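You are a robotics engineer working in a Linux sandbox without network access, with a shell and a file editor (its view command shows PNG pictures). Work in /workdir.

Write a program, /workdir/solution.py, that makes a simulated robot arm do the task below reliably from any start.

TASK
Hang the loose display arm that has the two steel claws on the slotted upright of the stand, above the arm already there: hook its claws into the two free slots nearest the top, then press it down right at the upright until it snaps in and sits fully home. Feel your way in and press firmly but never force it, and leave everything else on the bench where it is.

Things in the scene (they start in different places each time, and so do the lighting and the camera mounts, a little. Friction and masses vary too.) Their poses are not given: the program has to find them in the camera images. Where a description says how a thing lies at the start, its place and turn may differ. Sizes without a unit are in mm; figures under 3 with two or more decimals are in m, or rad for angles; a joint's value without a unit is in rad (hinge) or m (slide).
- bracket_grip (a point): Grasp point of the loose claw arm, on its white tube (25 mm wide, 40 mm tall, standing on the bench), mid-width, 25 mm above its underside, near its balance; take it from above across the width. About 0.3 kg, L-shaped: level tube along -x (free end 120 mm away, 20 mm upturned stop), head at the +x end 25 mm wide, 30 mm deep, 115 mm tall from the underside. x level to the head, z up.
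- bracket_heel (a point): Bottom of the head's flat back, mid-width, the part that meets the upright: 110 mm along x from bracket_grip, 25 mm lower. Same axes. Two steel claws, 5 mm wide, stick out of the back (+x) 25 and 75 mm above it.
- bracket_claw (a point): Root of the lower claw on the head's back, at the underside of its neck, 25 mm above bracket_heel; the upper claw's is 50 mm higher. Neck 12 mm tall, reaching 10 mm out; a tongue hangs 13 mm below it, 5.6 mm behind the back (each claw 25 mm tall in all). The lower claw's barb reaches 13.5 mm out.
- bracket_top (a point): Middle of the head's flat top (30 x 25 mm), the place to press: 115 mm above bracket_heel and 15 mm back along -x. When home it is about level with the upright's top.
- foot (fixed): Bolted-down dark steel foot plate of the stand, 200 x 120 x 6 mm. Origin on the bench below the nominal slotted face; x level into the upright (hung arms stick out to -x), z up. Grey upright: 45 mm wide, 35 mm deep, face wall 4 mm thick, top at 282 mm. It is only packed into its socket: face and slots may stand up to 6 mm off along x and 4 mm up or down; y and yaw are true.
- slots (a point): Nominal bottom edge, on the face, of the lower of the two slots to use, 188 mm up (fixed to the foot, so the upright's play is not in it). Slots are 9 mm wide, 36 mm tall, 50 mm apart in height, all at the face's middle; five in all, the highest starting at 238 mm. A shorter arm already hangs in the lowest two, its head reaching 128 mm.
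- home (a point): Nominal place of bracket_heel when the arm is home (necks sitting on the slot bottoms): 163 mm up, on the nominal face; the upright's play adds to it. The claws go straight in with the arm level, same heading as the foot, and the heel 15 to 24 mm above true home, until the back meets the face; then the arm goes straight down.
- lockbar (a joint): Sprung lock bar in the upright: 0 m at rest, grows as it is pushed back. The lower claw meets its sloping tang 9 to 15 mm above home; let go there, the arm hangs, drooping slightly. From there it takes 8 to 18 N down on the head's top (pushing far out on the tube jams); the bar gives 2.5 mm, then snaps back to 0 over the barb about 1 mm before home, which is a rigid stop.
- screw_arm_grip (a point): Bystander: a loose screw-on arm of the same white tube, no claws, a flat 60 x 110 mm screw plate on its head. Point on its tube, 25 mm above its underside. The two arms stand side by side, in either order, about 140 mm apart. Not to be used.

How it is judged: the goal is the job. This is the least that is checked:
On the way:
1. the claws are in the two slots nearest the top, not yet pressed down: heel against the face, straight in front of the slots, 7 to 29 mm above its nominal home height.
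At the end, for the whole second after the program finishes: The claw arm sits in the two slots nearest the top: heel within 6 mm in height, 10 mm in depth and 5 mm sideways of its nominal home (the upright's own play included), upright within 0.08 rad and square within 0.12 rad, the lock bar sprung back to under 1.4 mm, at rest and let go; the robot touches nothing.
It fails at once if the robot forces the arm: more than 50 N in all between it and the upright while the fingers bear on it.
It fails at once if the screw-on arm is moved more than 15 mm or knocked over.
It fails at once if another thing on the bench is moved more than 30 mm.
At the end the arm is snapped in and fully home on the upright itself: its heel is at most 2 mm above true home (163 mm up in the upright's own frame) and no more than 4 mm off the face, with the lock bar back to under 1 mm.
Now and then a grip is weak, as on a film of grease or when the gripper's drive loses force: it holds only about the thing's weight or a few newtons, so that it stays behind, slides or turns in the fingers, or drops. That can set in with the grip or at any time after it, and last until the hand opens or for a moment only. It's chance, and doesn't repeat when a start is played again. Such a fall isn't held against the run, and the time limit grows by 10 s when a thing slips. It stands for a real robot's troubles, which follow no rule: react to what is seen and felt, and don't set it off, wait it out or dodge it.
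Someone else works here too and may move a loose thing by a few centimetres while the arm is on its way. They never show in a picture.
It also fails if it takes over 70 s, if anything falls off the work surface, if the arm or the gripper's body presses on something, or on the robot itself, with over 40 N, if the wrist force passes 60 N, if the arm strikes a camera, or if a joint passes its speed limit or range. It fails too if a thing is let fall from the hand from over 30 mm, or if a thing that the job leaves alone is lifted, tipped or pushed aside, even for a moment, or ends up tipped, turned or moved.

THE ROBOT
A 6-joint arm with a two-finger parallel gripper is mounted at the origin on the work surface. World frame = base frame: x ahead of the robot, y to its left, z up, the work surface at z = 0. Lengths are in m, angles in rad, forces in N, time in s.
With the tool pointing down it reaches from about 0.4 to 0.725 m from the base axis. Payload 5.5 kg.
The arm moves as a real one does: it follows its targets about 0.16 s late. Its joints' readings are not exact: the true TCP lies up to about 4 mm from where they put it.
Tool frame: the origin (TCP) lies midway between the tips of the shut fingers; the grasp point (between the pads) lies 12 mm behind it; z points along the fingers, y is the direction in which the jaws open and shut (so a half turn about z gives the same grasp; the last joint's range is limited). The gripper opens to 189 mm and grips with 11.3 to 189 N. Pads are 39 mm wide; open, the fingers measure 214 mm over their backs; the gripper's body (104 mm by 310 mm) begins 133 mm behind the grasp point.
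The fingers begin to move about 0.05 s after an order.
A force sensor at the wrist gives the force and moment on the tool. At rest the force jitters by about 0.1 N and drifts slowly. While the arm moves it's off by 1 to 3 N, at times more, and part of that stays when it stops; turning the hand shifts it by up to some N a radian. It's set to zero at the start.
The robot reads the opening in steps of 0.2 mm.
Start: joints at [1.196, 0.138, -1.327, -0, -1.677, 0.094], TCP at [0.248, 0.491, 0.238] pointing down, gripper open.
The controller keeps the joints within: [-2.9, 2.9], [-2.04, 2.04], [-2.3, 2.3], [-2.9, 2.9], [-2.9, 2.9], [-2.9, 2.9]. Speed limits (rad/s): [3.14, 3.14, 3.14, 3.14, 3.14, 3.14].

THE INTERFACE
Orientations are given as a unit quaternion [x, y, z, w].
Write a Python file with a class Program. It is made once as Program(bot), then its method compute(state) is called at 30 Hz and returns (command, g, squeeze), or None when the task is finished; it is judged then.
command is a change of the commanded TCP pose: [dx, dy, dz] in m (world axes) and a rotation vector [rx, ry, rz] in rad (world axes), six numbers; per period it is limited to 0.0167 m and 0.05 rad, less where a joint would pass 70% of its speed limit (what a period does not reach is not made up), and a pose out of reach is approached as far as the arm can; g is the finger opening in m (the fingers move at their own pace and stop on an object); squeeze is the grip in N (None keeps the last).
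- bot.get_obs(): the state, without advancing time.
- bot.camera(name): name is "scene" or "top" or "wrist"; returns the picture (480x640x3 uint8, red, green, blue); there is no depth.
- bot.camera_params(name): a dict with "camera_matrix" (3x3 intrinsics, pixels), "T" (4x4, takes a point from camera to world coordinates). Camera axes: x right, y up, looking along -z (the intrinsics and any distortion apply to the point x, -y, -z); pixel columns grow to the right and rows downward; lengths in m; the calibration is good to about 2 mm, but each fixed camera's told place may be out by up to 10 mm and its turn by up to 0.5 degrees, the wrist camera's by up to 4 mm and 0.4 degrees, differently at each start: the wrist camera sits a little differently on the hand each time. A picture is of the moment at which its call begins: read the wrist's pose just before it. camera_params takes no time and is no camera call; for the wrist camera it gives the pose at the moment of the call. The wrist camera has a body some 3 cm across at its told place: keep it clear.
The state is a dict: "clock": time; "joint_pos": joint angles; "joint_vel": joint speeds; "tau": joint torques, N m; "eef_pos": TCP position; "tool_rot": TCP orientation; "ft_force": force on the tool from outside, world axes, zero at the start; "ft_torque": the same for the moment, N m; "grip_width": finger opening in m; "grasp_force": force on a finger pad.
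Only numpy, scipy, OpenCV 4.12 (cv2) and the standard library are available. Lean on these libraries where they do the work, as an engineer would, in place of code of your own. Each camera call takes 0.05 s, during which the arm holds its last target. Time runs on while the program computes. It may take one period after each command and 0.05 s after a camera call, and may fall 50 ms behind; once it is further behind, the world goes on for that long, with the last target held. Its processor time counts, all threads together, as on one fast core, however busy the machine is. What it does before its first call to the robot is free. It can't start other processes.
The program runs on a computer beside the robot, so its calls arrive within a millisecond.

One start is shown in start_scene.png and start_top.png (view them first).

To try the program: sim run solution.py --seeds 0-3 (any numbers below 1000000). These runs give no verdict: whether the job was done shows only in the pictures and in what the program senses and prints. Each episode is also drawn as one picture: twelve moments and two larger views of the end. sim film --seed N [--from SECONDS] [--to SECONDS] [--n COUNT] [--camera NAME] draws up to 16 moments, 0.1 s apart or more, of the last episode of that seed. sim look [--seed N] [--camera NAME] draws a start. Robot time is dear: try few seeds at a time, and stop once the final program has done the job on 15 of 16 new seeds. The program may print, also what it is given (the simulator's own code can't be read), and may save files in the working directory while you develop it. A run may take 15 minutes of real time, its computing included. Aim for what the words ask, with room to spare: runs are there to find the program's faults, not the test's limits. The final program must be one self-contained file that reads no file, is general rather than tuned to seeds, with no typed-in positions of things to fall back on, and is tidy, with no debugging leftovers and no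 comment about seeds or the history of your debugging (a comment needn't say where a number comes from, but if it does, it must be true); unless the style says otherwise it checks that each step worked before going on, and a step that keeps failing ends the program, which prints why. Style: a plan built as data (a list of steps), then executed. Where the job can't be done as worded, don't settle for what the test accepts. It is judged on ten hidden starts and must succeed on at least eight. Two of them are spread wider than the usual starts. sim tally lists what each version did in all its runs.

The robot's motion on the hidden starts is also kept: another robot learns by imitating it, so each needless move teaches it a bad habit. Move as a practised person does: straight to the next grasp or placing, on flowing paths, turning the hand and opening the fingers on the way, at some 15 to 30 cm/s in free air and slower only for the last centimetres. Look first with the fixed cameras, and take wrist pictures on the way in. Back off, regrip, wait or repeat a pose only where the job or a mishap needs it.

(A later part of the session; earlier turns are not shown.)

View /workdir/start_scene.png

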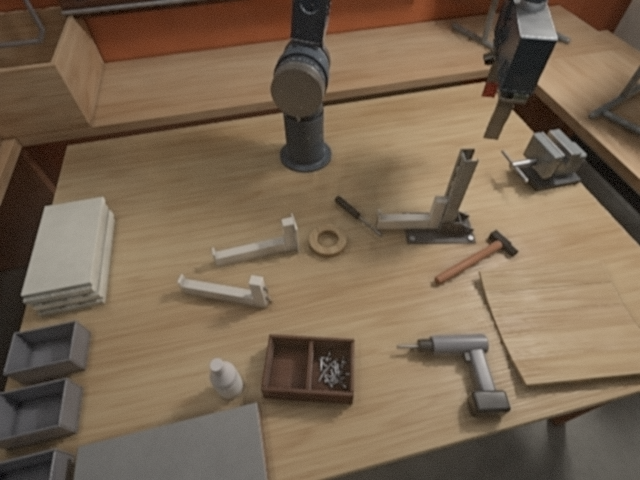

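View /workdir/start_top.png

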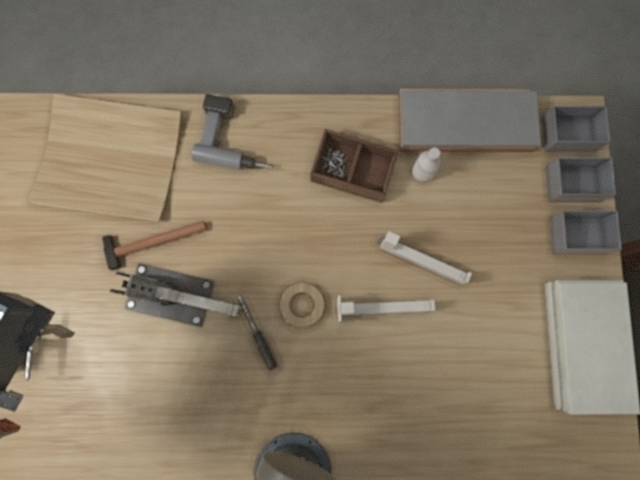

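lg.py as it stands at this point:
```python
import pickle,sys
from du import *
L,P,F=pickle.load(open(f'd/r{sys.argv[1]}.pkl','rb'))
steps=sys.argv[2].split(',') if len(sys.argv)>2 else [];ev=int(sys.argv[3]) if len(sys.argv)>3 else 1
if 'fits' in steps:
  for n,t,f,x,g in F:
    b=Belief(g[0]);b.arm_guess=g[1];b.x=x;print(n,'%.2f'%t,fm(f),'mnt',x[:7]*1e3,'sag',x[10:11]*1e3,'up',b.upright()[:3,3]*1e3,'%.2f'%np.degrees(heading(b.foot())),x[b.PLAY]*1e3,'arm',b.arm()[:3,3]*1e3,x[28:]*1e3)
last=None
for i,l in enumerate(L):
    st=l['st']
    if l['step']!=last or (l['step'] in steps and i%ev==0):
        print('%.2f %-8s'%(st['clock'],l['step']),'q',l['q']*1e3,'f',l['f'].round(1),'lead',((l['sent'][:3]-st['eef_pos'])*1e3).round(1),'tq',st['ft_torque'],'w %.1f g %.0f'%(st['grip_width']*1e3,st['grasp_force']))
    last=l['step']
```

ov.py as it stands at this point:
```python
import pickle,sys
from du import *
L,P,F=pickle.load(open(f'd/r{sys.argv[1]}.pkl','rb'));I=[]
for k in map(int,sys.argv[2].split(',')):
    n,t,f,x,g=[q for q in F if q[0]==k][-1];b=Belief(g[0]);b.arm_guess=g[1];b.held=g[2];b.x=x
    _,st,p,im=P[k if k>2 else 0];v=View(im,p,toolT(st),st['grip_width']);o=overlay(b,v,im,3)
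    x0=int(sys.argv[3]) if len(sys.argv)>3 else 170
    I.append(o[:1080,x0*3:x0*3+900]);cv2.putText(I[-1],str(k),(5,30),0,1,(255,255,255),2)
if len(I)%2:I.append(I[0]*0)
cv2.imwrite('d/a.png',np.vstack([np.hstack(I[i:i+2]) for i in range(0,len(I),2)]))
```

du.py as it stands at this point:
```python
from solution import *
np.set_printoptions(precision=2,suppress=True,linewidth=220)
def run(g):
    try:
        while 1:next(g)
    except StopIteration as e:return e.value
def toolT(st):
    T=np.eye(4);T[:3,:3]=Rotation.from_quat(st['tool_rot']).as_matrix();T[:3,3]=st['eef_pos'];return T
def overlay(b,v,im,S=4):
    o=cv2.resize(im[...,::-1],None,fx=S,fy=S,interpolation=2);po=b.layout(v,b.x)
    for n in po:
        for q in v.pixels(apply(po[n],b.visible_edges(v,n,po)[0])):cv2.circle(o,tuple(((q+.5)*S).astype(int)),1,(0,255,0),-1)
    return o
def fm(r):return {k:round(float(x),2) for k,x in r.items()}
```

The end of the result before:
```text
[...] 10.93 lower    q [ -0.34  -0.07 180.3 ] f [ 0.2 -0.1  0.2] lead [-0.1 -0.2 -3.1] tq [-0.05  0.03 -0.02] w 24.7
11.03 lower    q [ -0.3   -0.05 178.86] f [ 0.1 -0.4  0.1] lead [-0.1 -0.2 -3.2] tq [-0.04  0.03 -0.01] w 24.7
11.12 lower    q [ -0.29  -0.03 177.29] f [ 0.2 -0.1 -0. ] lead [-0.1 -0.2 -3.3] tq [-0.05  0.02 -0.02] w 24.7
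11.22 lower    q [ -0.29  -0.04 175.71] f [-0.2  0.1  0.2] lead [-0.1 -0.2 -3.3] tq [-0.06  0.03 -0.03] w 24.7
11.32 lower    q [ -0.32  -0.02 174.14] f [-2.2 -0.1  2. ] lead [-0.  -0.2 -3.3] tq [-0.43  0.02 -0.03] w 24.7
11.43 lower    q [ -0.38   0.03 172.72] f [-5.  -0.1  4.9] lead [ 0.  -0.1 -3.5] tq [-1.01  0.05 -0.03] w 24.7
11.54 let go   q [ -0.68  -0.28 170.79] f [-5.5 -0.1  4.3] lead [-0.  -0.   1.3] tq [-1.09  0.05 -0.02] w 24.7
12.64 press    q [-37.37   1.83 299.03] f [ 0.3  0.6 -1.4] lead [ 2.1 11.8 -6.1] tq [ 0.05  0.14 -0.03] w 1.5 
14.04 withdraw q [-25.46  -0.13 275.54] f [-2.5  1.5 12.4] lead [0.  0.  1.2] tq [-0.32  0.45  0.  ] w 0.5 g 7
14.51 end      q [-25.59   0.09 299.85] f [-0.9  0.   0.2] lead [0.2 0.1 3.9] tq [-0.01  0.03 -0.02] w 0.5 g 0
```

```bash
cd /workdir && python3 lg.py 10 fits | sed 's/mnt.*sag/sag/' | cut -c1-220 | head -60; python3 lg.py 10 grip,carry,insert,lower 2 | cut -c1-150 | awk '$1<9.2 || ($1>15.4 && $1<16.4)'
```

```text
2 0.29 {'left': 1.0, 'right': 1.0} sag [-0.] up [522. 109.   0.] 78.14 [0. 0.] arm [ 466. -312.    0.] [0. 0. 0.]
3 1.61 {'foot': 1.0, 'upright': 0.72} sag [0.03] up [521.46 106.18   2.11] 77.49 [0.43 2.11] arm [ 466. -312.    0.] [0. 0. 0.]
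4 1.82 {'foot': 1.0, 'upright': 0.76} sag [0.06] up [521.5  106.93   2.44] 77.50 [0.6  2.44] arm [ 466. -312.    0.] [0. 0. 0.]
5 2.08 {'foot': 0.98, 'upright': 0.77} sag [0.16] up [521.66 107.59   2.65] 77.53 [0.58 2.65] arm [ 466. -312.    0.] [0. 0. 0.]
6 2.33 {'foot': 1.0, 'upright': 0.97} sag [0.01] up [521.64 107.94   2.71] 77.54 [0.54 2.71] arm [ 466. -312.    0.] [0. 0. 0.]
7 2.58 {'foot': 1.0, 'upright': 0.9} sag [-0.13] up [521.69 107.99   2.65] 77.54 [0.55 2.65] arm [ 466. -312.    0.] [0. 0. 0.]
8 2.86 {'arm': 0.93} sag [-0.25] up [521.69 108.     2.6 ] 77.54 [0.49 2.6 ] arm [ 464.98 -316.37    0.  ] [0.   0.   5.86]
9 3.08 {'arm': 0.89} sag [-0.4] up [521.69 108.01   2.54] 77.53 [0.41 2.54] arm [ 465.13 -315.99    0.01] [0.   0.   5.71]
10 3.33 {'arm': 0.86} sag [-0.48] up [521.73 108.05   2.52] 77.53 [0.33 2.52] arm [ 465.31 -315.7     0.01] [0.   0.   5.69]
11 3.58 {'arm': 0.98} sag [-0.44] up [521.78 108.09   2.54] 77.54 [0.28 2.54] arm [ 465.45 -315.6     0.01] [0.   0.   5.83]
12 3.83 {'arm': 0.95} sag [-0.38] up [521.81 108.11   2.56] 77.55 [0.24 2.56] arm [ 465.53 -315.54    0.01] [0.   0.   5.94]
13 4.08 {'arm': 1.0} sag [-0.39] up [521.84 108.16   2.54] 77.55 [0.21 2.54] arm [ 465.58 -315.5     0.01] [0.   0.   6.11]
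14 4.33 {'arm': 0.68} sag [-0.37] up [521.84 108.17   2.54] 77.55 [0.21 2.54] arm [ 465.57 -315.49    0.01] [0.   0.   6.24]
15 4.58 {'arm': 1.0} sag [-0.39] up [521.84 108.16   2.53] 77.55 [0.22 2.53] arm [ 465.57 -315.52    0.01] [0.  0.  6.2]
16 4.83 {'arm': 1.0} sag [-0.45] up [521.84 108.15   2.51] 77.55 [0.24 2.51] arm [ 465.57 -315.55    0.01] [0.   0.   5.98]
17 5.21 {'arm': 1.0} sag [-0.46] up [521.82 108.21   2.52] 77.57 [0.24 2.52] arm [-0.19  0.04 14.76] [-0.62 -0.04 -0.24]
18 5.53 {'arm': 1.0} sag [-0.47] up [521.82 108.22   2.51] 77.57 [0.24 2.51] arm [-0.24  0.05 14.75] [-0.72  0.03 -0.22]
19 5.84 {'arm': 1.0} sag [-0.41] up [521.82 108.22   2.56] 77.57 [0.24 2.56] arm [-0.28  0.06 14.87] [-0.76 -0.08 -0.19]
20 6.16 {'arm': 1.0} sag [-0.33] up [521.83 108.23   2.62] 77.57 [0.23 2.62] arm [-0.26  0.06 15.06] [-0.75 -0.5  -0.22]
21 6.47 {'arm': 1.0} sag [-0.27] up [521.83 108.24   2.66] 77.57 [0.22 2.66] arm [-0.2   0.06 15.2 ] [-0.76 -0.91 -0.18]
22 6.79 {'arm': 1.0} sag [-0.22] up [521.84 108.24   2.71] 77.57 [0.22 2.71] arm [-0.12  0.06 15.27] [-0.75 -1.38 -0.2 ]
23 7.11 {'arm': 1.0} sag [-0.21] up [521.83 108.24   2.72] 77.57 [0.22 2.72] arm [ 0.02  0.07 15.28] [-0.69 -1.57 -0.21]
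24 7.36 {'arm': 1.0} sag [-0.21] up [521.83 108.25   2.73] 77.57 [0.22 2.73] arm [ 0.08  0.07 15.26] [-0.64 -1.65 -0.23]
25 7.67 {'arm': 1.0} sag [-0.21] up [521.83 108.25   2.74] 77.57 [0.22 2.74] arm [ 0.07  0.08 15.24] [-0.59 -1.67 -0.24]
26 7.99 {'arm': 1.0} sag [-0.21] up [521.83 108.25   2.75] 77.57 [0.22 2.75] arm [ 0.02  0.08 15.22] [-0.54 -1.74 -0.25]
27 8.47 {'arm': 0.11, 'foot': 0.97} sag [-0.2] up [521.87 108.29   2.79] 77.58 [0.17 2.79] arm [ 0.02  0.08 15.18] [-0.53 -1.7  -0.24]
27 8.68 {'arm': 0.96} sag [-0.21] up [521.83 108.25   2.75] 77.57 [0.22 2.75] arm [-1.22  0.09 15.58] [-0.12 19.83  0.01]
28 8.79 {'arm': 0.79} sag [-0.21] up [521.83 108.25   2.76] 77.57 [0.23 2.76] arm [-0.89  0.1  15.93] [-0.11 29.27  0.07]
29 9.11 {'arm': 0.86} sag [-0.2] up [521.83 108.25   2.77] 77.57 [0.23 2.77] arm [-0.63  0.1  16.13] [-0.09 34.45  0.1 ]
30 9.29 {'arm': 0.93} sag [-0.2] up [521.83 108.25   2.78] 77.57 [0.23 2.78] arm [-0.42  0.1  16.3 ] [-0.12 38.46  0.13]
31 9.61 {'arm': 0.79} sag [-0.19] up [521.83 108.25   2.79] 77.57 [0.23 2.79] arm [-0.26  0.1  16.35] [-0.14 41.58  0.14]
32 9.93 {'arm': 0.82} sag [-0.19] up [521.83 108.25   2.79] 77.57 [0.23 2.79] arm [-0.12  0.1  16.48] [-0.13 43.98  0.16]
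33 10.51 {'arm': 0.82, 'foot': 0.97} sag [-0.18] up [521.75 108.33   2.8 ] 77.57 [0.21 2.8 ] arm [ 0.12  0.11 16.73] [-0.18 46.85  0.14]
34 10.82 {'arm': 0.86, 'foot': 0.97} sag [-0.17] up [521.76 108.33   2.82] 77.56 [0.2  2.82] arm [ 0.24  0.11 16.91] [-0.15 49.54  0.15]
35 11.14 {'arm': 0.96} sag [-0.16] up [521.76 108.33   2.82] 77.56 [0.2  2.82] arm [ 0.32  0.11 17.  ] [-0.13 51.63  0.17]
36 11.32 {'arm': 0.79} sag [-0.16] up [521.76 108.33   2.84] 77.56 [0.2  2.84] arm [ 0.39  0.11 17.05] [-0.13 53.24  0.18]
37 11.64 {'arm': 0.75} sag [-0.15] up [521.76 108.33   2.84] 77.56 [0.2  2.84] arm [ 0.49  0.12 17.16] [-0.13 55.28  0.19]
38 11.96 {'arm': 0.71, 'foot': 1.0} sag [-0.13] up [521.71 108.38   2.87] 77.56 [0.19 2.87] arm [ 0.61  0.12 17.31] [-0.16 57.01  0.18]
39 12.54 {'arm': 0.79, 'foot': 0.97} sag [-0.12] up [521.66 108.4    2.87] 77.56 [0.2  2.87] arm [ 0.71  0.12 17.39] [-0.18 57.73  0.19]
40 12.86 {'arm': 0.71, 'foot': 0.97} sag [-0.09] up [521.64 108.4    2.89] 77.55 [0.21 2.89] arm [ 0.79  0.13 17.5 ] [-0.17 59.1   0.2 ]
41 13.18 {'arm': 0.79} sag [-0.09] up [521.65 108.4    2.9 ] 77.55 [0.21 2.9 ] arm [ 0.81  0.13 17.53] [-0.14 59.92  0.21]
42 13.43 {'arm': 0.82} sag [-0.08] up [521.65 108.4    2.91] 77.55 [0.21 2.91] arm [ 0.83  0.13 17.55] [-0.14 60.76  0.21]
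43 13.74 {'arm': 0.82} sag [-0.07] up [521.65 108.4    2.92] 77.55 [0.21 2.92] arm [ 0.89  0.13 17.58] [-0.11 61.4   0.22]
44 14.06 {'arm': 0.79, 'foot': 1.0} sag [-0.06] up [521.64 108.4    2.93] 77.55 [0.21 2.93] arm [ 0.92  0.13 17.66] [-0.09 62.2   0.23]
45 16.27 {'arm': 0.71, 'foot': 1.0} sag [-0.03] up [521.6  108.42   2.95] 77.55 [0.21 2.95] arm [ 0.99  0.14 17.7 ] [-0.07 62.36  0.23]
0.00 survey   q [317.11 346.24 238.03] f [0. 0. 0.] lead [0. 0. 0.] tq [-0.  0.  0.] w 188.5 g 0
0.29 reach    q [317.1  346.24 238.03] f [-0.1  0.1  0.3] lead [ 1.6 -3.9  2.1] tq [-0.    0.01 -0.  ] w 188.5 g 0
4.86 grip     q [-425.26  -37.09   15.52] f [ 0.8 -0.9 -0.6] lead [-0.8 -0.4 -4.3] tq [ 0.01  0.04 -0.01] w 58.0 g 0
5.09 carry    q [-387.09   66.56   -2.63] f [ 3.3 -0.5  4.8] lead [-0.5 -0.3  0.1] tq [ 0.82 -0.13  0.  ] w 24.7 g 100
7.24 insert   q [-86.51   4.37 208.51] f [-0.5  0.1  0. ] lead [ 6.6 28.5 -3.9] tq [ 0.64 -0.12 -0.04] w 24.7 g 100
8.36 back off q [-14.16   0.08 182.07] f [-5.8 -0.4 -0.6] lead [-0.3 -1.1  0. ] tq [-1.58  0.3  -0.07] w 24.7 g 100
9.18 insert   q [-51.15   2.53 200.34] f [ 0.6 -0.1 -0.9] lead [-1.7 -5.6  4.5] tq [ 0.42 -0.09 -0.03] w 24.7 g 100
10.39 back off q [-12.43   2.91 182.59] f [-2.4 -0.6  0.5] lead [-0.3 -1.1  0. ] tq [-0.75  0.18 -0.04] w 24.7 g 100
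11.21 insert   q [-51.6   -2.06 201.85] f [ 0.6  0.1 -0.6] lead [-0.  -5.2  4.3] tq [ 0.24 -0.04 -0.04] w 24.7 g 100
12.43 back off q [-12.44  -3.15 182.58] f [-3.3  0.2  1.1] lead [-0.3 -1.1  0. ] tq [-1.12  0.29 -0.03] w 24.7 g 100
13.31 insert   q [-53.    -0.63 207.81] f [-0.3 -0.1  0.4] lead [-1.4 -3.5  3.2] tq [ 0.12  0.01 -0.04] w 24.7 g 100
15.46 lower    q [ -1.06  -0.11 186.45] f [ 0.  -0.2  0.3] lead [ 0.   0.5 -1.2] tq [-0.28  0.09 -0.04] w 24.7 g 100
16.27 let go   q [ -0.67  -0.17 175.68] f [-4.7 -0.1  1.6] lead [0.  0.  1.3] tq [-1.11  0.26 -0.04] w 24.7 g 100
17.34 press    q [-35.64   1.53 298.21] f [-0.2 -0.1 -1.6] lead [ 3.7  9.5 -5.4] tq [ 0.11 -0.01 -0.04] w 1.5 g 0
18.98 withdraw q [-25.45   0.03 275.32] f [-2.5  1.7 13.6] lead [0.  0.  1.2] tq [-0.17  0.57  0.  ] w 0.5 g 7
0.00 survey   q [317.11 346.24 238.03] f [0. 0. 0.] lead [0. 0. 0.] tq [-0.  0.  0.] w 188.5 g 0
0.29 reach    q [317.1  346.24 238.03] f [-0.1  0.1  0.3] lead [ 1.6 -3.9  2.1] tq [-0.    0.01 -0.  ] w 188.5 g 0
4.86 grip     q [-425.26  -37.09   15.52] f [ 0.8 -0.9 -0.6] lead [-0.8 -0.4 -4.3] tq [ 0.01  0.04 -0.01] w 58.0 g 0
4.89 grip     q [-425.25  -37.     14.62] f [ 0.7 -0.5 -0.4] lead [-0.7 -0.4 -3.4] tq [ 0.02  0.03 -0.01] w 58.0 g 0
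4.96 grip     q [-425.27  -36.91   13.29] f [ 0.9 -1.  -0.6] lead [-0.6 -0.4 -2.1] tq [-0.01  0.03 -0.02] w 51.5 g 0
5.03 grip     q [-425.28  -36.8    12.53] f [ 0.7 -0.5 -0. ] lead [-0.5 -0.4 -1.3] tq [-0.01  0.04 -0.03] w 34.9 g 0
5.09 carry    q [-387.09   66.56   -2.63] f [ 3.3 -0.5  4.8] lead [-0.5 -0.3  0.1] tq [ 0.82 -0.13  0.  ] w 24.7 g 100
5.21 carry    q [-387.12   66.57   -2.58] f [3.4 0.3 5.4] lead [-0.5 -0.3 11.8] tq [ 0.84  0.06 -0.  ] w 24.7 g 100
5.28 carry    q [-387.12   66.6    -2.57] f [ 1.8 -4.2  2. ] lead [-0.4 -0.3 24.6] tq [ 0.14 -0.83 -0.  ] w 24.7 g 100
5.34 carry    q [-386.07   70.21   -0.04] f [  0.5   0.3 -10.5] lead [ 2.8 -2.1 40. ] tq [-0.01  0.17 -0.01] w 24.7 g 100
5.41 carry    q [-385.35   72.64    9.72] f [ 1.9  0.5 -8.2] lead [ 4.9 -3.3 48.9] tq [ 0.09  0.14 -0.01] w 24.7 g 100
5.53 carry    q [-385.79   71.37   34.81] f [ 2.1 -1.3  0.1] lead [ 3.7 -2.6 44.6] tq [ 0.12 -0.19 -0.02] w 24.7 g 100
5.59 carry    q [-386.21   70.97   46.98] f [ 0.7 -0.8 -6.3] lead [ 3.4 -2.1 56.3] tq [-0.13 -0.12 -0.  ] w 24.7 g 100
5.66 carry    q [-386.12   71.26   62.44] f [ 1.5 -0.6 -7.3] lead [ 3.7 -2.2 59. ] tq [ 0.   -0.03 -0.01] w 24.7 g 100
5.72 carry    q [-386.22   70.92   81.54] f [ 0.7 -1.2 -3.9] lead [ 3.4 -1.2 57.3] tq [-0.04 -0.06 -0.  ] w 24.7 g 100
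5.84 carry    q [-386.26   70.04  113.37] f [ 0.2 -1.1  1.3] lead [ 2.9  6.9 43.2] tq [-0.05 -0.09 -0.01] w 24.7 g 100
5.91 carry    q [-385.22   70.    125.99] f [-1.9 -1.6 -5.3] lead [ 3.6 17.2 42.2] tq [-0.54 -0.12  0.03] w 24.7 g 100
5.97 carry    q [-378.66   70.19  139.02] f [-1.9 -0.5 -3.5] lead [ 4.7 26.3 35.4] tq [-0.44  0.03  0.03] w 24.7 g 100
6.04 carry    q [-366.49   69.26  151.02] f [-0.7 -0.8 -1.9] lead [ 4.9 32.3 28.4] tq [-0.38  0.04  0.02] w 24.7 g 100
6.16 carry    q [-338.75   61.85  168.36] f [ 2.8 -1.2  0.5] lead [ 0.5 29.8 14.6] tq [ 0.43 -0.17 -0.04] w 24.7 g 100
6.22 carry    q [-325.24   59.56  173.39] f [-2.  -1.  -3.7] lead [ 0.1 35.5 14.8] tq [-0.22  0.04  0.01] w 24.7 g 100
6.29 carry    q [-308.97   57.11  177.64] f [-2.6 -1.1 -5.1] lead [ 0.3 39.3 16. ] tq [-0.15  0.11 -0.01] w 24.7 g 100
6.36 carry    q [-290.11   53.72  182.36] f [-0.1 -1.3 -5.1] lead [ 0.2 41.1 16.5] tq [ 0.    0.12 -0.01] w 24.7 g 100
6.47 carry    q [-256.75   46.4   190.88] f [ 4.4 -0.7 -1.9] lead [-0.4 32.  12.5] tq [ 0.83  0.05 -0.05] w 24.7 g 100
6.54 carry    q [-242.8    42.85  194.46] f [-0.6 -1.4 -4.1] lead [-0.3 36.3 14.3] tq [ 0.03  0.14 -0.  ] w 24.7 g 100
6.61 carry    q [-227.51   38.43  198.33] f [-1.3 -0.6 -4.1] lead [-0.2 39.5 15.7] tq [ 0.06  0.15 -0.02] w 24.7 g 100
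6.67 carry    q [-210.59   33.23  202.78] f [-0.8 -2.6 -2.9] lead [-0.1 40.9 16.5] tq [ 0.18  0.   -0.01] w 24.7 g 100
6.79 carry    q [-181.75   26.54  207.64] f [ 4.   0.  -4.6] lead [ 3.6 36.7 14.2] tq [ 1.    0.12 -0.08] w 24.7 g 100
6.86 carry    q [-169.63   23.16  209.72] f [-3.7 -1.3 -3.8] lead [ 7.5 49.7 10.6] tq [-0.12  0.14 -0.02] w 24.7 g 100
6.92 carry    q [-153.78   17.7   212.64] f [-3.4 -0.9 -1.8] lead [ 8.6 49.6  4.2] tq [-0.05  0.18 -0.06] w 24.7 g 100
6.99 carry    q [-134.61   12.56  214.1 ] f [ 2.1 -1.1 -1.9] lead [ 8.1 43.4 -0.1] tq [ 0.66 -0.07 -0.07] w 24.7 g 100
7.11 carry    q [-107.1     7.53  211.93] f [ 5.  -1.2 -4.9] lead [ 6.7 32.  -1.4] tq [ 1.18 -0.2  -0.05] w 24.7 g 100
7.17 carry    q [-97.22   6.07 210.42] f [-2.3 -1.2 -3.8] lead [ 6.7 30.2 -1.7] tq [ 0.2   0.02 -0.03] w 24.7 g 100
7.24 insert   q [-86.51   4.37 208.51] f [-0.5  0.1  0. ] lead [ 6.6 28.5 -3.9] tq [ 0.64 -0.12 -0.04] w 24.7 g 100
7.36 insert   q [-70.84   2.67 204.87] f [ 2.5  0.5 -0.5] lead [ 6.  20.7 -7.9] tq [ 0.96 -0.14 -0.05] w 24.7 g 100
7.42 insert   q [-66.18   2.28 203.54] f [-1.8  1.9  0.2] lead [  6.4  20.6 -11. ] tq [ 0.42  0.28 -0.07] w 24.7 g 100
7.49 insert   q [-59.4   -0.34 203.17] f [-0.1 -0.9  2.6] lead [  3.9  18.8 -13.7] tq [ 0.5  -0.13 -0.03] w 24.7 g 100
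7.56 insert   q [-51.5   -2.24 201.31] f [ 0.4 -1.   0.3] lead [  1.4  15.6 -14. ] tq [ 0.55 -0.23 -0.02] w 24.7 g 100
7.67 insert   q [-41.52  -1.72 195.34] f [ 0.6 -0.4 -2. ] lead [  1.   11.4 -11. ] tq [ 0.55 -0.07 -0.04] w 24.7 g 100
7.74 insert   q [-37.89  -1.22 192.61] f [-1.5  0.3  0.5] lead [ 1.3 11.  -9.2] tq [ 0.23  0.   -0.04] w 24.7 g 100
7.81 insert   q [-33.71  -0.87 189.74] f [ 0.3  0.1 -0.6] lead [ 1.4  9.8 -7.1] tq [ 0.32 -0.04 -0.04] w 24.7 g 100
7.88 insert   q [-29.65  -0.53 187.46] f [ 0.1  0.2 -0.3] lead [ 1.4  8.5 -5.4] tq [ 0.31 -0.03 -0.03] w 24.7 g 100
7.99 insert   q [-23.89  -0.17 184.91] f [ 0.1 -0.1  0.2] lead [ 1.2  6.2 -3.3] tq [ 0.33 -0.05 -0.04] w 24.8 g 35
8.06 insert   q [-21.76  -0.04 184.02] f [-1.   0.9 -0. ] lead [ 1.2  5.6 -2.8] tq [ 0.05  0.13 -0.04] w 24.7 g 100
8.12 insert   q [-19.4    0.02 183.16] f [0.8 0.1 0.2] lead [ 1.   4.6 -2. ] tq [ 0.18 -0.02 -0.04] w 24.7 g 100
8.19 insert   q [-17.28   0.07 182.43] f [ 0.4  0.2 -0.1] lead [ 0.8  3.6 -1.1] tq [ 0.18 -0.02 -0.03] w 24.7 g 100
8.26 insert   q [-15.62   0.1  182.09] f [ 0.2 -0.  -0. ] lead [ 0.7  2.8 -0.7] tq [ 0.16 -0.01 -0.04] w 24.7 g 100
8.32 insert   q [-14.32   0.06 182.12] f [-1.3 -0.4 -0.1] lead [ 0.6  2.4 -0.7] tq [-0.44  0.11 -0.03] w 24.7 g 100
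8.36 back off q [-14.16   0.08 182.07] f [-5.8 -0.4 -0.6] lead [-0.3 -1.1  0. ] tq [-1.58  0.3  -0.07] w 24.7 g 100
9.18 insert   q [-51.15   2.53 200.34] f [ 0.6 -0.1 -0.9] lead [-1.7 -5.6  4.5] tq [ 0.42 -0.09 -0.03] w 24.7 g 100
15.43 insert   q [ -1.37  -0.11 186.48] f [ 0.1 -0.1  0. ] lead [ 0.1  0.8 -0.7] tq [-0.28  0.09 -0.04] w 24.7 g 100
15.46 lower    q [ -1.06  -0.11 186.45] f [ 0.  -0.2  0.3] lead [ 0.   0.5 -1.2] tq [-0.28  0.09 -0.04] w 24.7 g 100
15.49 lower    q [ -0.82  -0.1  186.43] f [ 0.  -0.1 -0. ] lead [-0.   0.3 -1.6] tq [-0.29  0.09 -0.03] w 24.7 g 100
15.56 lower    q [ -0.6   -0.11 186.26] f [-0.9 -0.2  0.7] lead [-0.1  0.1 -2.5] tq [-0.44  0.13 -0.03] w 24.7 g 100
15.62 lower    q [ -0.59  -0.16 185.7 ] f [-1.2 -0.3  0.6] lead [-0.1  0.1 -3. ] tq [-0.52  0.14 -0.03] w 24.7 g 100
15.69 lower    q [ -0.58  -0.18 184.85] f [-1.8  0.1  0.7] lead [-0.1  0.1 -3.2] tq [-0.59  0.15 -0.04] w 24.7 g 100
15.76 lower    q [ -0.58  -0.19 183.87] f [-1.9 -0.2  1.1] lead [-0.1  0.1 -3.3] tq [-0.65  0.17 -0.03] w 24.7 g 100
15.82 lower    q [ -0.58  -0.2  182.83] f [-2.3 -0.6  1.1] lead [-0.1  0.1 -3.3] tq [-0.72  0.18 -0.04] w 24.7 g 100
15.89 lower    q [ -0.58  -0.2  181.78] f [-2.9 -0.2  0.7] lead [-0.1  0.1 -3.3] tq [-0.77  0.19 -0.03] w 24.7 g 100
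15.96 lower    q [ -0.58  -0.21 180.72] f [-3.2 -0.3  1.3] lead [-0.1  0.1 -3.3] tq [-0.82  0.2  -0.03] w 24.7 g 100
16.02 lower    q [ -0.58  -0.18 179.65] f [-3.7 -0.4  1.7] lead [-0.1  0.1 -3.3] tq [-0.88  0.21 -0.04] w 24.7 g 100
16.09 lower    q [ -0.58  -0.17 178.59] f [-3.6 -0.2  1.5] lead [-0.1  0.1 -3.3] tq [-0.93  0.23 -0.04] w 24.7 g 100
16.16 lower    q [ -0.58  -0.15 177.53] f [-4.  -0.3  1.6] lead [-0.1  0.1 -3.3] tq [-0.98  0.24 -0.04] w 24.7 g 100
16.27 let go   q [ -0.67  -0.17 175.68] f [-4.7 -0.1  1.6] lead [0.  0.  1.3] tq [-1.11  0.26 -0.04] w 24.7 g 100
```

```bash
cd /workdir && python3 lg.py 10 insert 1 | awk '$1>7.85 && $1<8.2' | cut -c1-150; python3 ov.py 10 26,27,33,44
```

View /workdir/d/a.png

```text
7.88 insert   q [-29.65  -0.53 187.46] f [ 0.1  0.2 -0.3] lead [ 1.4  8.5 -5.4] tq [ 0.31 -0.03 -0.03] w 24.7 g 100
7.91 insert   q [-27.84  -0.4  186.57] f [-0.   0.3 -0.3] lead [ 1.4  7.9 -4.7] tq [ 0.27 -0.03 -0.03] w 24.7 g 100
7.99 insert   q [-23.89  -0.17 184.91] f [ 0.1 -0.1  0.2] lead [ 1.2  6.2 -3.3] tq [ 0.33 -0.05 -0.04] w 24.8 g 35
8.03 insert   q [-22.77  -0.11 184.47] f [-0.2 -0.   0.2] lead [ 1.2  5.9 -3.1] tq [ 0.28 -0.04 -0.03] w 24.8 g 34
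8.06 insert   q [-21.76  -0.04 184.02] f [-1.   0.9 -0. ] lead [ 1.2  5.6 -2.8] tq [ 0.05  0.13 -0.04] w 24.7 g 100
8.09 insert   q [-20.6   -0.   183.59] f [ 0.2 -0.1  0.2] lead [ 1.1  5.2 -2.5] tq [ 0.11 -0.01 -0.04] w 24.7 g 100
8.12 insert   q [-19.4    0.02 183.16] f [0.8 0.1 0.2] lead [ 1.   4.6 -2. ] tq [ 0.18 -0.02 -0.04] w 24.7 g 100
8.16 insert   q [-18.28   0.04 182.77] f [ 0.7  0.1 -0. ] lead [ 0.9  4.1 -1.6] tq [ 0.19 -0.02 -0.04] w 24.7 g 100
8.19 insert   q [-17.28   0.07 182.43] f [ 0.4  0.2 -0.1] lead [ 0.8  3.6 -1.1] tq [ 0.18 -0.02 -0.03] w 24.7 g 100
```

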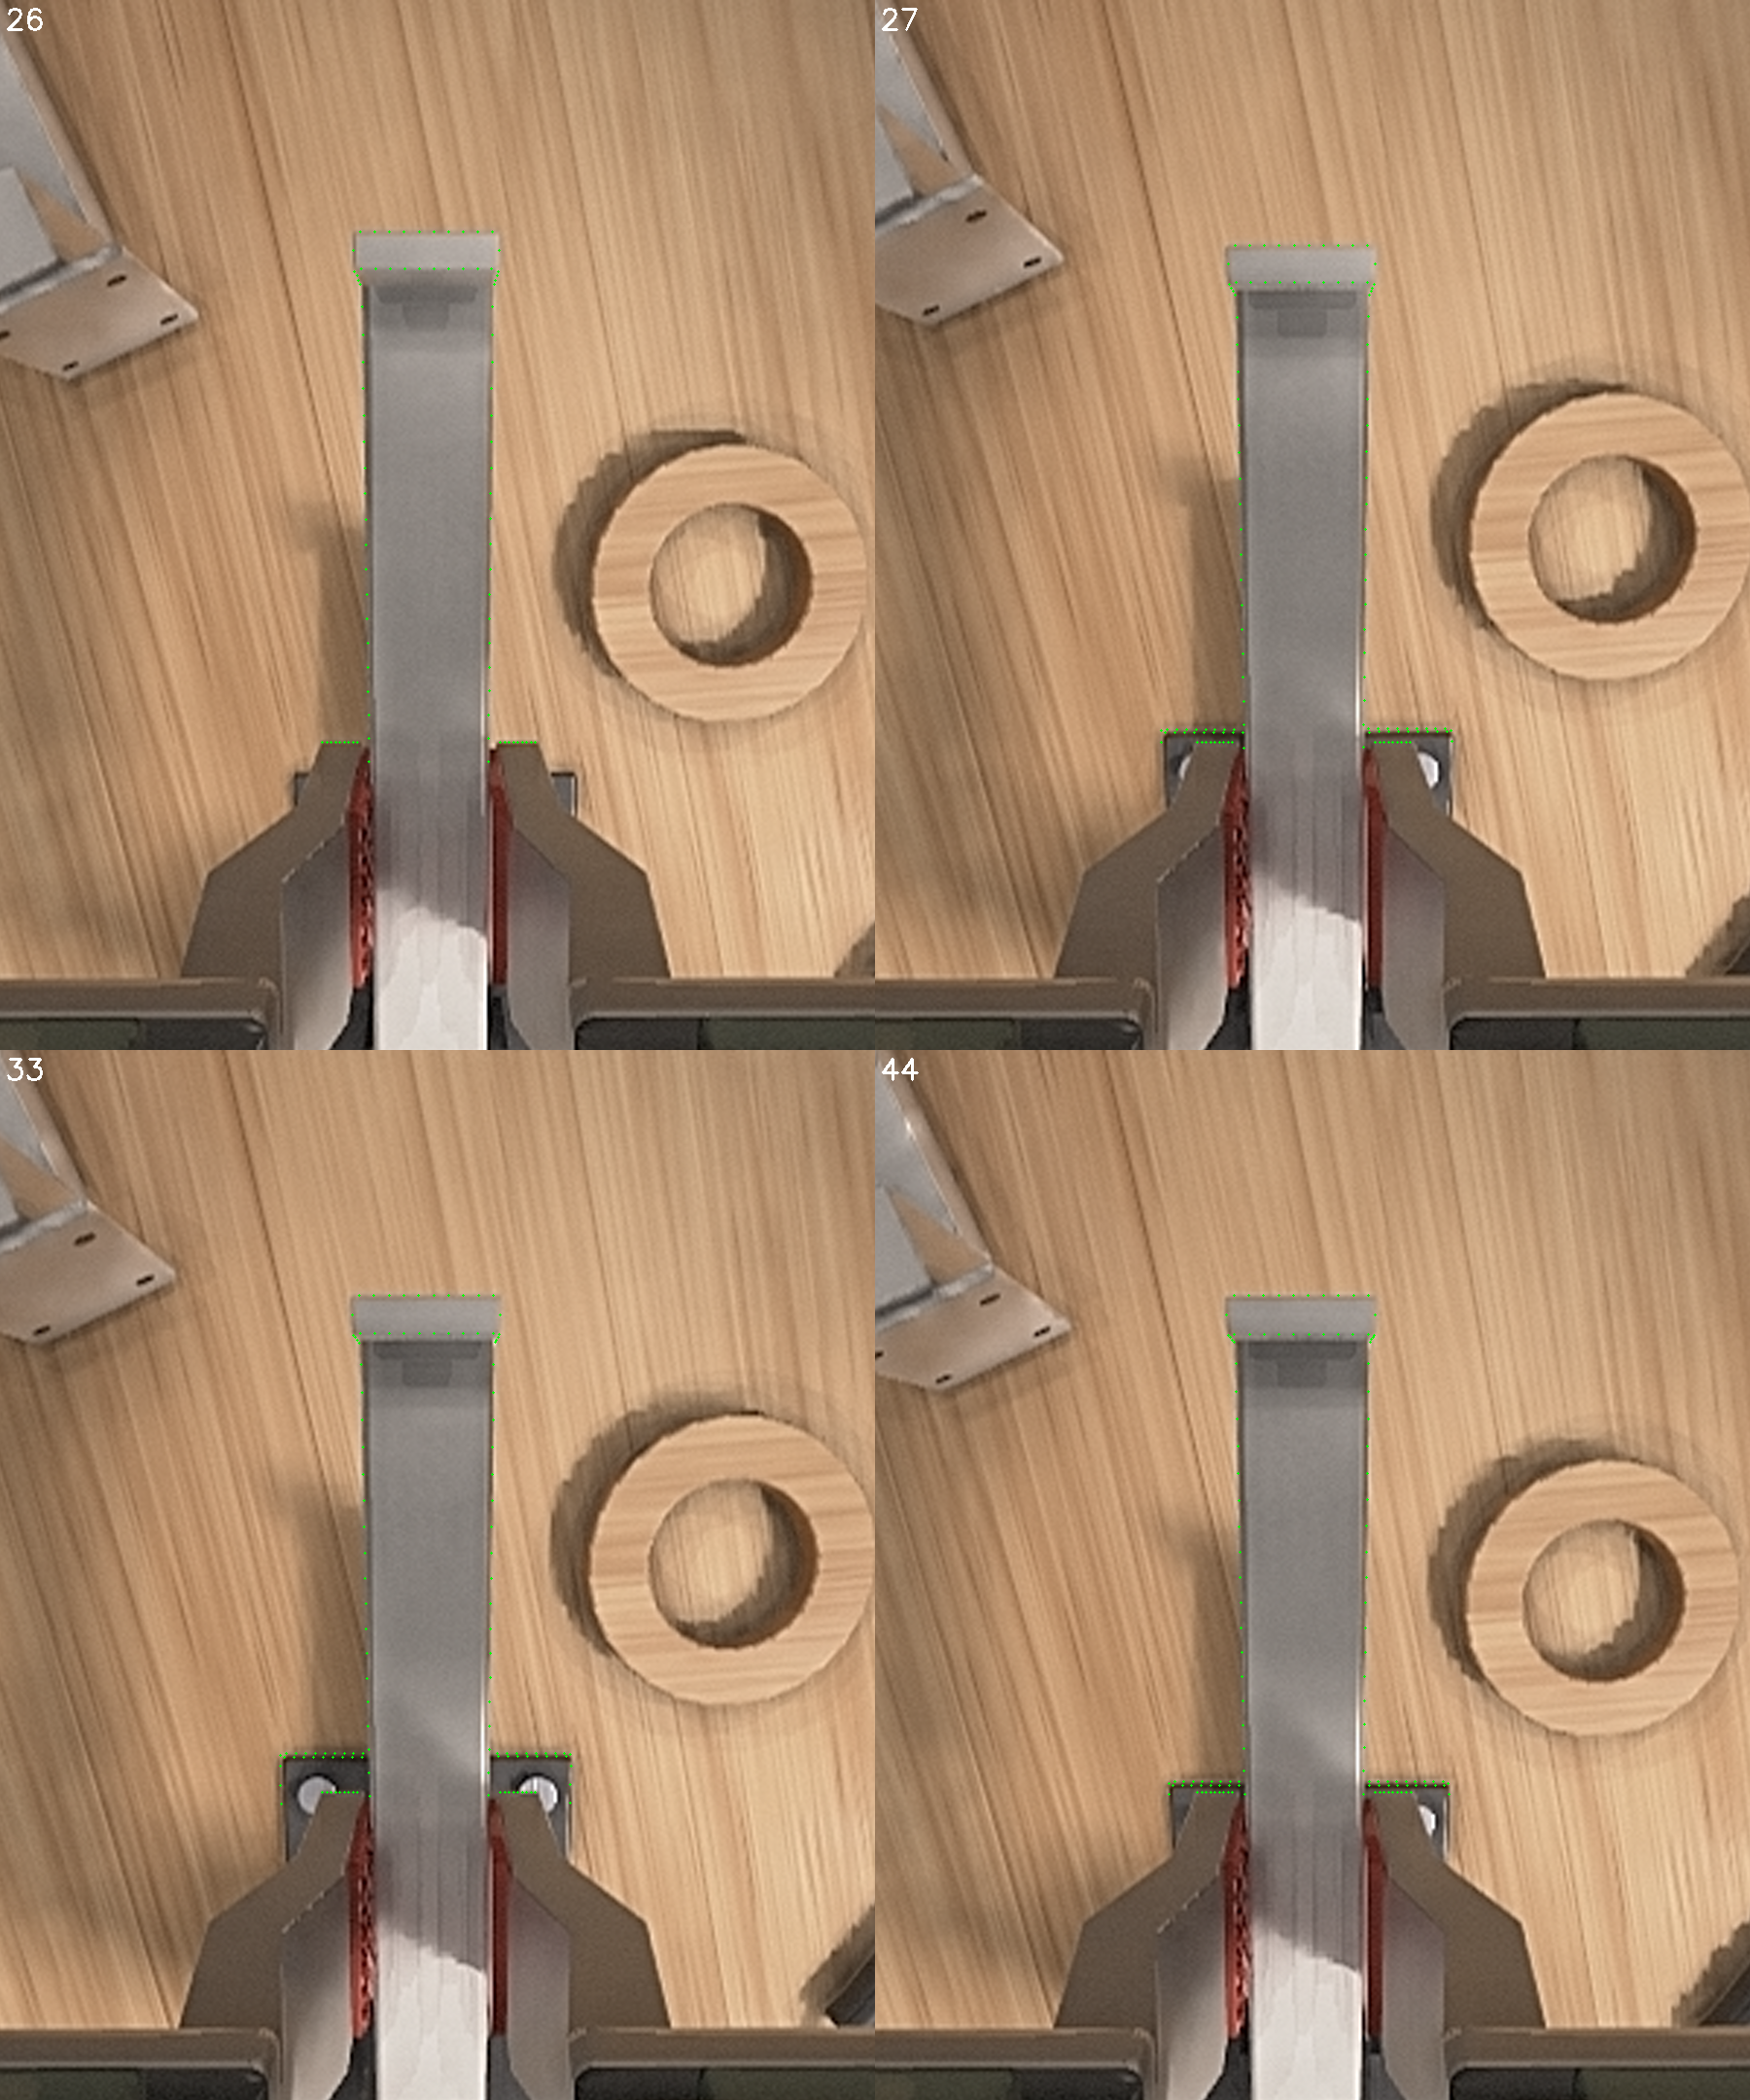

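```bash
cd /workdir && python3 - <<'E'
import pickle
from du import *
for s in (0,2,3,5,6,7,8,10):
    L,P,F=pickle.load(open(f'd/r{s}.pkl','rb'))
    o=[]
    for n in('carry','insert','lower'):
        g=[l['st']['grasp_force'] for l in L if l['step']==n];o.append('%s %.1f-%.1f'%(n,min(g),max(g)))
    xs=np.array([(g[1]@nudge(x[25:28],x[28:]))[0,3]*1e3 for n,t,f,x,g in F if g[2] and len(x)==31])
    print(s,o,(xs-xs[0]).round(1))
E
```

```text
0 ['carry 99.9-100.0', 'insert 100.0-100.0', 'lower 100.0-100.0'] [ 0.  -0.   0.  -0.  -0.1 -0.2 -0.3 -0.3 -0.4 -0.2 -0.2 -0.1 -0.1 -0.1]
2 ['carry 99.9-100.0', 'insert 100.0-100.0', 'lower 100.0-100.0'] [ 0.  -0.1 -0.2 -0.3 -0.4 -0.4 -0.5 -0.5 -0.5 -0.5 -0.5 -0.6 -0.6]
3 ['carry 99.9-100.0', 'insert 100.0-100.0', 'lower 100.0-100.0'] [ 0.  -0.  -0.   0.  -0.  -0.1 -0.  -0.  -0.  -0.  -0.   0. ]
5 ['carry 99.9-100.0', 'insert 100.0-100.0', 'lower 100.0-100.0'] [ 0.   0.1  0.   0.3 -0.2 -1.2 -2.4 -3.1 -3.6 -3.7 -4.1]
6 ['carry 100.0-100.0', 'insert 100.0-100.0', 'lower 100.0-100.0'] [ 0.  -0.   0.  -0.1 -0.2 -0.2 -0.2 -0.1 -0.1 -0.2 -0.  -0.1  0.   0.   0.1  0.1  0.  -0.1]
7 ['carry 99.9-100.0', 'insert 100.0-100.0', 'lower 100.0-100.0'] [ 0.   0.   0.   0.1  0.  -0.  -0.1 -0.1 -0.1 -0.2 -0.2 -0.2 -0.3 -0.2]
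8 ['carry 99.9-100.0', 'insert 100.0-100.0', 'lower 100.0-100.0'] [ 0.  -0.  -0.1 -0.1 -0.2 -0.2 -0.2 -0.2 -0.2 -0.1 -0.3]
10 ['carry 99.9-100.0', 'insert 33.7-100.0', 'lower 100.0-100.0'] [ 0.  -0.  -0.1 -0.1 -0.   0.1  0.2  0.3  0.3  0.2  0.2 -1.  -0.7 -0.4 -0.2 -0.1  0.1  0.3  0.4  0.5  0.6  0.7  0.8  0.9  1.   1.   1.   1.1  1.1  1.2]
```

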